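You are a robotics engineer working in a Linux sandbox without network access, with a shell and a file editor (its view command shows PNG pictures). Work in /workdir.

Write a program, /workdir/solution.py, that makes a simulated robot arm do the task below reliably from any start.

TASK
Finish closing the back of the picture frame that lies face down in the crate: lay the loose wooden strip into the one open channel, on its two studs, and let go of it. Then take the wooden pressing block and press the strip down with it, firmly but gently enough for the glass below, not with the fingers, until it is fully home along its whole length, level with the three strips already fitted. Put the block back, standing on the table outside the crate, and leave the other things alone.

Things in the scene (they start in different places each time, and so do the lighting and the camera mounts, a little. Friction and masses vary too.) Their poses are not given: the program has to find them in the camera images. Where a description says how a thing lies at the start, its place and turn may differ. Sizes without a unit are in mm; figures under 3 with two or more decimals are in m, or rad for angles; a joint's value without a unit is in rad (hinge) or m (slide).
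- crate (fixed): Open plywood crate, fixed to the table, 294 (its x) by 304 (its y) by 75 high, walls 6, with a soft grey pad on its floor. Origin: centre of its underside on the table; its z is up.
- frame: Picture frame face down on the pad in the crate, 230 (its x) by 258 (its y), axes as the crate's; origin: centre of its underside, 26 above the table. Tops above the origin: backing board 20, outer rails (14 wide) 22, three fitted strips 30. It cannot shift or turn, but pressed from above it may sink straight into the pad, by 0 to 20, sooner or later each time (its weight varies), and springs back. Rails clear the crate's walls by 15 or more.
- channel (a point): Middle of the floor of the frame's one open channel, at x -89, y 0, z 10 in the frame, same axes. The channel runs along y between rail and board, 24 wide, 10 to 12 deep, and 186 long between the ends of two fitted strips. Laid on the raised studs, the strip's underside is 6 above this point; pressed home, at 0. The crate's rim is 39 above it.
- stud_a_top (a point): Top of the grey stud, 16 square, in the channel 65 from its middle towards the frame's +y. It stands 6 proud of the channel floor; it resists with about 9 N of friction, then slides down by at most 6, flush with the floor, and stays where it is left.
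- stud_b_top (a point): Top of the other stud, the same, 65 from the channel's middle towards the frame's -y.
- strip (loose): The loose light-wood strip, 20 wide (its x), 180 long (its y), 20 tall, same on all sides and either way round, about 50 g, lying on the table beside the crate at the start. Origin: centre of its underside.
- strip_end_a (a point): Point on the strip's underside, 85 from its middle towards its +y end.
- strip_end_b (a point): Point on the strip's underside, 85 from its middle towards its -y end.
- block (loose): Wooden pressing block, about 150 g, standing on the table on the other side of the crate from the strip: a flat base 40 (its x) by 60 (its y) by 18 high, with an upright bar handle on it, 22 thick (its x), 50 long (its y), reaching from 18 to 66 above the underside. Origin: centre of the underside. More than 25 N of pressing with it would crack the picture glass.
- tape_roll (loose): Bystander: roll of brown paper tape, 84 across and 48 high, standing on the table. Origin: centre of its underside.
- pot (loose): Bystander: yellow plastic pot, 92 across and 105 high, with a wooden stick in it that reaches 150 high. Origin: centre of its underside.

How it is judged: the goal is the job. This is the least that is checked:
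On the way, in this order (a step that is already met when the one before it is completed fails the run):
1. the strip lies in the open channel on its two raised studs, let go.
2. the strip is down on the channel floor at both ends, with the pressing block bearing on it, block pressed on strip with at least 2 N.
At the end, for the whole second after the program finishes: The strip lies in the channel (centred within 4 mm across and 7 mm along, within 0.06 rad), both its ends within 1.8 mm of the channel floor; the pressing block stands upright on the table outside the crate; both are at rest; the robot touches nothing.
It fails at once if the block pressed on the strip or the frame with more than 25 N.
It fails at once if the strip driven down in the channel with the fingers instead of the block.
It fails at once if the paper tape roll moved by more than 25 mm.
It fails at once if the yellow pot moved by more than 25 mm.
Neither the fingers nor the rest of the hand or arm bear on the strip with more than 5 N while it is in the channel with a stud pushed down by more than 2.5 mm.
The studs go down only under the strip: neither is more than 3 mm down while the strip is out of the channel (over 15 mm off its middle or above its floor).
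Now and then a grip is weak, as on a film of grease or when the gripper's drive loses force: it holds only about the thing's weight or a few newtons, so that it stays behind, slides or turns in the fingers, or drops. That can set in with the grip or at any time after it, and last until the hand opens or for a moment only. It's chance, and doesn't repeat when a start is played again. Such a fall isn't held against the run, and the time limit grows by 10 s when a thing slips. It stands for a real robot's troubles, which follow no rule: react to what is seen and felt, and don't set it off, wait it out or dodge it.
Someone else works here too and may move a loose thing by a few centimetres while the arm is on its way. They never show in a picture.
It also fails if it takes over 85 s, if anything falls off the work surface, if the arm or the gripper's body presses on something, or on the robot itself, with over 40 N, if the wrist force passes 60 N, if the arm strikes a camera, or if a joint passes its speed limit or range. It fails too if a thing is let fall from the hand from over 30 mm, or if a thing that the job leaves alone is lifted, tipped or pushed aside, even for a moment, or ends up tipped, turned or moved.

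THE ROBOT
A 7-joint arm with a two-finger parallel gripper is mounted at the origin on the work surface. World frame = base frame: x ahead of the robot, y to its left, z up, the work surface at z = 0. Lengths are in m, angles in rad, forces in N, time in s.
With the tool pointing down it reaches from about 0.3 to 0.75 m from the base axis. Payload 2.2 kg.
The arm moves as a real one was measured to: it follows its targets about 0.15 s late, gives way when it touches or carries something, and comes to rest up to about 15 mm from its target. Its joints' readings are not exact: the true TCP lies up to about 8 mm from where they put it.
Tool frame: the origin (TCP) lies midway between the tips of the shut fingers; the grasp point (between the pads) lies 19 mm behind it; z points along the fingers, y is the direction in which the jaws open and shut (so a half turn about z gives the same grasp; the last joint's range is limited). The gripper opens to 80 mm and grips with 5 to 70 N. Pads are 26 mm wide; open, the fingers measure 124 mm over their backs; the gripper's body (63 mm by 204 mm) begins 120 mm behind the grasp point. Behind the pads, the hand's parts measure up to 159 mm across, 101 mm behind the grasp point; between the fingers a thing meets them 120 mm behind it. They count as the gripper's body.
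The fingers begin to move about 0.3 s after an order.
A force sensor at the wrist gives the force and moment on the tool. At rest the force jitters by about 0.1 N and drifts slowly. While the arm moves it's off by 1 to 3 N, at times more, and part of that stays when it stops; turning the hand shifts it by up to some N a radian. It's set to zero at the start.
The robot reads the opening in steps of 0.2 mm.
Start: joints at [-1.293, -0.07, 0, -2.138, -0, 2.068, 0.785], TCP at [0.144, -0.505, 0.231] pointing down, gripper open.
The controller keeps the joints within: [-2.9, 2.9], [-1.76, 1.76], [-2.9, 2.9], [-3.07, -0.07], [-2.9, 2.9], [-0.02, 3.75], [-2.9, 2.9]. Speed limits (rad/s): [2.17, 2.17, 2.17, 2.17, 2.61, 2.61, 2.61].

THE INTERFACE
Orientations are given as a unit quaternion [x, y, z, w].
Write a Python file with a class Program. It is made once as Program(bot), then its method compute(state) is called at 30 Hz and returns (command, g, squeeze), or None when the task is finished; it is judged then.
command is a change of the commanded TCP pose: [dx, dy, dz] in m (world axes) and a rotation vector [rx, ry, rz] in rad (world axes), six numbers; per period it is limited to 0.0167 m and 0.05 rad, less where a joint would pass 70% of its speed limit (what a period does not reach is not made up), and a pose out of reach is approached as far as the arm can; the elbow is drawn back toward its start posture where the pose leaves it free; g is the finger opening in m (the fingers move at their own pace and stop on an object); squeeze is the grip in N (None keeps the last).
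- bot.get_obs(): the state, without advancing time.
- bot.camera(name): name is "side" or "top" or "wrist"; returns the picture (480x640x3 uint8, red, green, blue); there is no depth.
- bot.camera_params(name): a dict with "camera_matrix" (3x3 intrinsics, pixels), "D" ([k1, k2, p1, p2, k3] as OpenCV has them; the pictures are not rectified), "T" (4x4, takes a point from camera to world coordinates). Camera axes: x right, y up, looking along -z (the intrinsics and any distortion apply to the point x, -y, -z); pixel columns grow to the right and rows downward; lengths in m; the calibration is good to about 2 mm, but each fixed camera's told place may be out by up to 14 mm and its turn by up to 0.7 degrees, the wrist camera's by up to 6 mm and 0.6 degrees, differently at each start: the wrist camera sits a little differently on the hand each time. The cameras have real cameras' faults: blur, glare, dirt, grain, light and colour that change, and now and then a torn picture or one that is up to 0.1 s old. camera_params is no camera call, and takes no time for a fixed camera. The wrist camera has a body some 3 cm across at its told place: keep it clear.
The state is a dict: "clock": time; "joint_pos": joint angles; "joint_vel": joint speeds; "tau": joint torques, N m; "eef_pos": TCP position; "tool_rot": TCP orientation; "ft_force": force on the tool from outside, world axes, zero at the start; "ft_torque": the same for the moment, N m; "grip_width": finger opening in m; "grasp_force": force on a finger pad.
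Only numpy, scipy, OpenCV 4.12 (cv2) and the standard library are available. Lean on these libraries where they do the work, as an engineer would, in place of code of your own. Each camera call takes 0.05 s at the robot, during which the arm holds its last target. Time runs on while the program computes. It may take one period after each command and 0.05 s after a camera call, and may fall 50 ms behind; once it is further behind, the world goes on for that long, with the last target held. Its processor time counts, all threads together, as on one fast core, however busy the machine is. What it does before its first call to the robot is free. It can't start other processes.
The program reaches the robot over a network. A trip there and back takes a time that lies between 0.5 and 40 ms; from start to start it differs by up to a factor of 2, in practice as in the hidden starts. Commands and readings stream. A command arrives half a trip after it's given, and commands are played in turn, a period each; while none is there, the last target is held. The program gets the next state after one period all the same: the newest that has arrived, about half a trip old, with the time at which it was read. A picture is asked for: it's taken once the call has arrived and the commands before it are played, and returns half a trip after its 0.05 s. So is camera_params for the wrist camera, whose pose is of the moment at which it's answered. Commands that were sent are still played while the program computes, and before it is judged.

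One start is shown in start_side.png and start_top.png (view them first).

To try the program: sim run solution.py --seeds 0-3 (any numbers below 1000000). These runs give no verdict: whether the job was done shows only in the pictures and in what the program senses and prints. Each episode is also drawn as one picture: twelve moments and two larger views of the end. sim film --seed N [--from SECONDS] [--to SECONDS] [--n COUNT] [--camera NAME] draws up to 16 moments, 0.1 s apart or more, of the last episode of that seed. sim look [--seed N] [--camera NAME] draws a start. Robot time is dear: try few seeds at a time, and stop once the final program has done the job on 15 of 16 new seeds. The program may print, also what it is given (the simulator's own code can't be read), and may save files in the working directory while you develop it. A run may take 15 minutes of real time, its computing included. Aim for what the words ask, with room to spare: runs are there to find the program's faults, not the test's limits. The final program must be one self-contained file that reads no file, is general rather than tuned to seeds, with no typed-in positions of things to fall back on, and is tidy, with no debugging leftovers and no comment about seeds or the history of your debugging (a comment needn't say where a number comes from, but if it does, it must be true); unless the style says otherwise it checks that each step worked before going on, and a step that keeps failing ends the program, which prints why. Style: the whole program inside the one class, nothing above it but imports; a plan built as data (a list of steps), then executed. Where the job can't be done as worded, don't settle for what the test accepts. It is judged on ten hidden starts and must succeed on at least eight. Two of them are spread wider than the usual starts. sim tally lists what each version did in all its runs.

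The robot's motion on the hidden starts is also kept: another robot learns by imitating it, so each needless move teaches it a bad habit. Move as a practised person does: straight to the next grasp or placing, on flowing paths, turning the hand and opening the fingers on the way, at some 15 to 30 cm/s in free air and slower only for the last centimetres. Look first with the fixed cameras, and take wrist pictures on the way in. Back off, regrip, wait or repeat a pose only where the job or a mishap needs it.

View /workdir/start_side.png

View /workdir/start_top.png

```bash
cd /workdir; ls -la; sim --help; sim run --help; sim look --help; sim film --help; nproc; python3 -V
```

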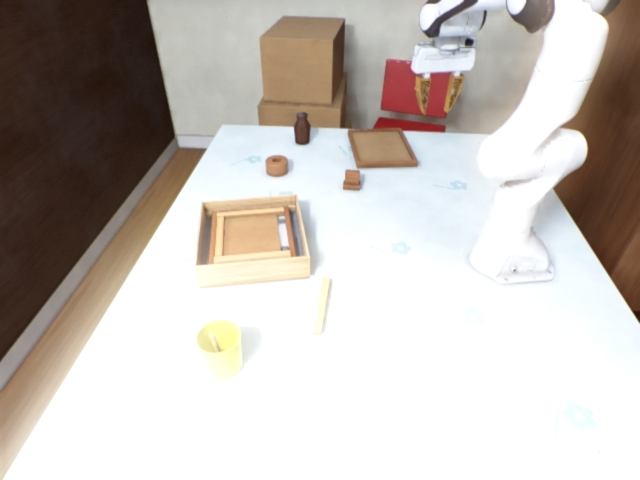

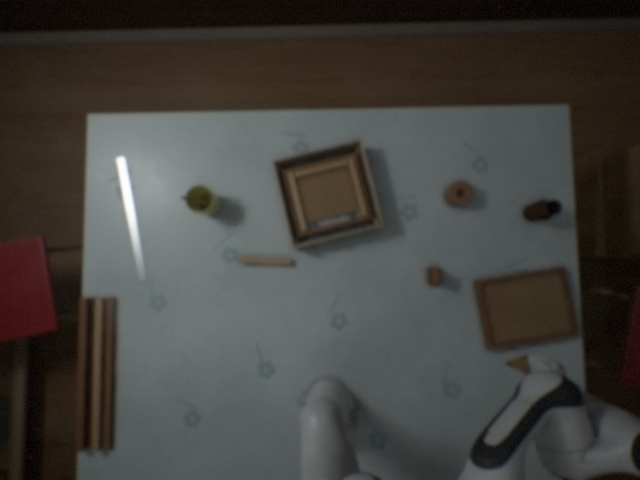

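```text
total 564
drwxr-xr-x  3 agent agent   4096 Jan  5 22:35 .
drwxr-xr-x 23 root  root    4096 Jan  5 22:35 ..
drwxr-xr-x  2 agent agent   4096 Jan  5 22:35 pics
-rw-r--r--  1 agent agent 218656 Jan  1  1970 start_side.png
-rw-r--r--  1 agent agent 341242 Jan  1  1970 start_top.png
usage: sim [-h] {run,look,film,tally} ...

positional arguments:
  {run,look,film,tally}

options:
  -h, --help            show this help message and exit
usage: sim run [-h] [--seeds SEEDS] [--film] program

positional arguments:
  program

options:
  -h, --help     show this help message and exit
  --seeds SEEDS
  --film
usage: sim look [-h] [--seed SEED] [--camera CAMERA]

options:
  -h, --help       show this help message and exit
  --seed SEED
  --camera CAMERA
usage: sim film [-h] [--seed SEED] [--from START] [--to STOP] [--n N]
                [--camera CAMERA]

options:
  -h, --help       show this help message and exit
  --seed SEED
  --from START
  --to STOP
  --n N
  --camera CAMERA
4
Python 3.13.15
```

```bash
cd /workdir; mkdir -p d; cat > probe.py <<'E'
import numpy as np, cv2, pickle, time, os
class Program:
    def __init__(s,bot):
        s.bot=bot
    def compute(s,st):
        d={'st':st}
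        for c in ('side','top','wrist'):
            d[c]=[s.bot.camera(c) for _ in range(3)]; d[c+'_p']=s.bot.camera_params(c)
        print(st); print({k:v for k,v in d.items() if k.endswith('_p')})
        n='d/start_%d.pkl'%(time.time()*1000); print(n, os.getcwd())
        pickle.dump(d,open(n,'wb'))
        return None
E
time sim run probe.py --seeds 0-1; ls d pics; sim look --seed 2
```

```text
seed 0: ran (2.01 s)
  peaks (forces smoothed over 0.04 s; joint_speed as a share of its limit): {'wrist_N': 0.06, 'joint_speed': 0.0}
  printed:
    {'clock': 0.0, 'joint_pos': array([-1.29300142e+00, -7.08806427e-02,  2.68189452e-06, -2.14112714e+00,
           -2.07223490e-07,  2.06784694e+00,  7.85002549e-01]), 'joint_vel': array([-6.93546150e-04,  9.54143616e-04, -8.62902596e-04,  2.66376095e-04,
            3.00231233e-04,  9.89456997e-04, -2.67673738e-05]), 'tau': array([-6.07968556e-03, -2.79993798e+01, -5.58174306e-02,  2.32097659e+01,
            5.58217852e-01,  2.54092921e+00,  8.60104085e-02]), 'eef_pos': array([ 0.14363757, -0.50368897,  0.23004723]), 'tool_rot': array([ 7.98196136e-01, -6.02396455e-01, -9.57775153e-04, -7.22593547e-04]), 'ft_force': array([0., 0., 0.]), 'ft_torque': array([-0.00141101, -0.00091269, -0.00212238]), 'grasp_force': 0.0, 'grip_width': 0.08048000000000001}
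    {'side_p': {'camera_matrix': array([[434.11,   0.  , 315.58],
           [  0.  , 433.57, 241.48],
           [  0.  ,   0.  ,   1.  ]]), 'D': array([-0.05518,  0.06231, -0.00017,  0.00153, -0.02112]), 'T': array([[-0.99410747,  0.08211503, -0.07076336,  0.43586538],
           [-0.10624509, -0.60861231,  0.78632248,  0.92233726],
           [ 0.02150144,  0.78920731,  0.61375036,  0.76190902],
           [ 0.        ,  0.        ,  0.        ,  1.        ]])}, 'top_p': {'camera_matrix': array([[349.22666667,   0.        , 317.36666667],
           [  0.        , 349.22666667, 245.18      ],
           [  0.        ,   0.        ,   1.        ]]), 'D': array([0., 0., 0., 0., 0.]), 'T': array([[-0.01304121,  0.99789201, -0.06357255,  0.44974677],
           [-0.99991381, -0.01291842,  0.00234214,  0.0060883 ],
           [ 0.00151594,  0.06359761,  0.99797447,  1.19786565],
           [ 0.        ,  0.        ,  0.        ,  1.        ]])}, 'wrist_p': {'camera_matrix': array([[271.32,   0.  , 330.74],
           [  0.  , 289.6 , 229.74],
           [  0.  ,   0.  ,   1.  ]]), 'D': array([0., 0., 0., 0., 0.]), 'T': array([[-9.61486457e-01,  2.67591014e-01,  6.27602003e-02,
             1.85953887e-01],
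           [-2.74852300e-01, -9.36154304e-01, -2.19251755e-01,
            -5.61706133e-01],
           [ 8.34321186e-05, -2.28057379e-01,  9.73647690e-01,
             4.16295865e-01],
           [ 0.00000000e+00,  0.00000000e+00,  0.00000000e+00,
             1.00000000e+00]])}}
    d/start_1799188595326.pkl /workdir
seed 1: ran (2.13 s)
  peaks (forces smoothed over 0.04 s; joint_speed as a share of its limit): {'wrist_N': 0.06, 'joint_speed': 0.0}
  printed:
    {'clock': 0.0, 'joint_pos': array([-1.29299980e+00, -7.08791576e-02,  4.21967370e-07, -2.14112876e+00,
            2.50547017e-07,  2.06785123e+00,  7.84999346e-01]), 'joint_vel': array([-0.00060078,  0.00118974,  0.00034745,  0.00081519,  0.00037986,
            0.00050791,  0.00015498]), 'tau': array([-5.24641408e-03, -2.79931795e+01, -5.28367054e-02,  2.32171467e+01,
            5.63741029e-01,  2.54331057e+00,  8.59133280e-02]), 'eef_pos': array([ 0.1436375 , -0.50368951,  0.23004608]), 'tool_rot': array([ 7.98196844e-01, -6.02395518e-01, -9.57130248e-04, -7.22461870e-04]), 'ft_force': array([0., 0., 0.]), 'ft_torque': array([ 0.00209438, -0.00479185,  0.00141772]), 'grasp_force': 0.0, 'grip_width': 0.08048000000000001}
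    {'side_p': {'camera_matrix': array([[434.11,   0.  , 315.58],
           [  0.  , 433.57, 241.48],
           [  0.  ,   0.  ,   1.  ]]), 'D': array([-0.05518,  0.06231, -0.00017,  0.00153, -0.02112]), 'T': array([[-0.99722767,  0.03369735, -0.06634355,  0.43565527],
           [-0.07300803, -0.61539455,  0.7848308 ,  0.93583457],
           [-0.01438074,  0.7874986 ,  0.61614865,  0.77728877],
           [ 0.        ,  0.        ,  0.        ,  1.        ]])}, 'top_p': {'camera_matrix': array([[349.22666667,   0.        , 317.36666667],
           [  0.        , 349.22666667, 245.18      ],
           [  0.        ,   0.        ,   1.        ]]), 'D': array([0., 0., 0., 0., 0.]), 'T': array([[-0.01987256,  0.9970431 , -0.0742303 ,  0.42234654],
           [-0.99977447, -0.02037329, -0.00599443,  0.01968072],
           [-0.00748902,  0.07409444,  0.99722311,  1.21257309],
           [ 0.        ,  0.        ,  0.        ,  1.        ]])}, 'wrist_p': {'camera_matrix': array([[271.32,   0.  , 330.74],
           [  0.  , 289.6 , 229.74],
           [  0.  ,   0.  ,   1.  ]]), 'D': array([0., 0., 0., 0., 0.]), 'T': array([[-9.61486476e-01,  2.67590968e-01,  6.27600972e-02,
             1.85947255e-01],
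           [-2.74852231e-01, -9.36154341e-01, -2.19251683e-01,
            -5.61707121e-01],
           [ 8.33674224e-05, -2.28057281e-01,  9.73647713e-01,
             4.16304057e-01],
           [ 0.00000000e+00,  0.00000000e+00,  0.00000000e+00,
             1.00000000e+00]])}}
    d/start_1799188595450.pkl /workdir
2 run
d:
start_1799188595326.pkl
start_1799188595450.pkl

pics:
picture: /workdir/pics/look_1.png

real	0m5.605s
user	0m0.028s
sys	0m0.006s
```

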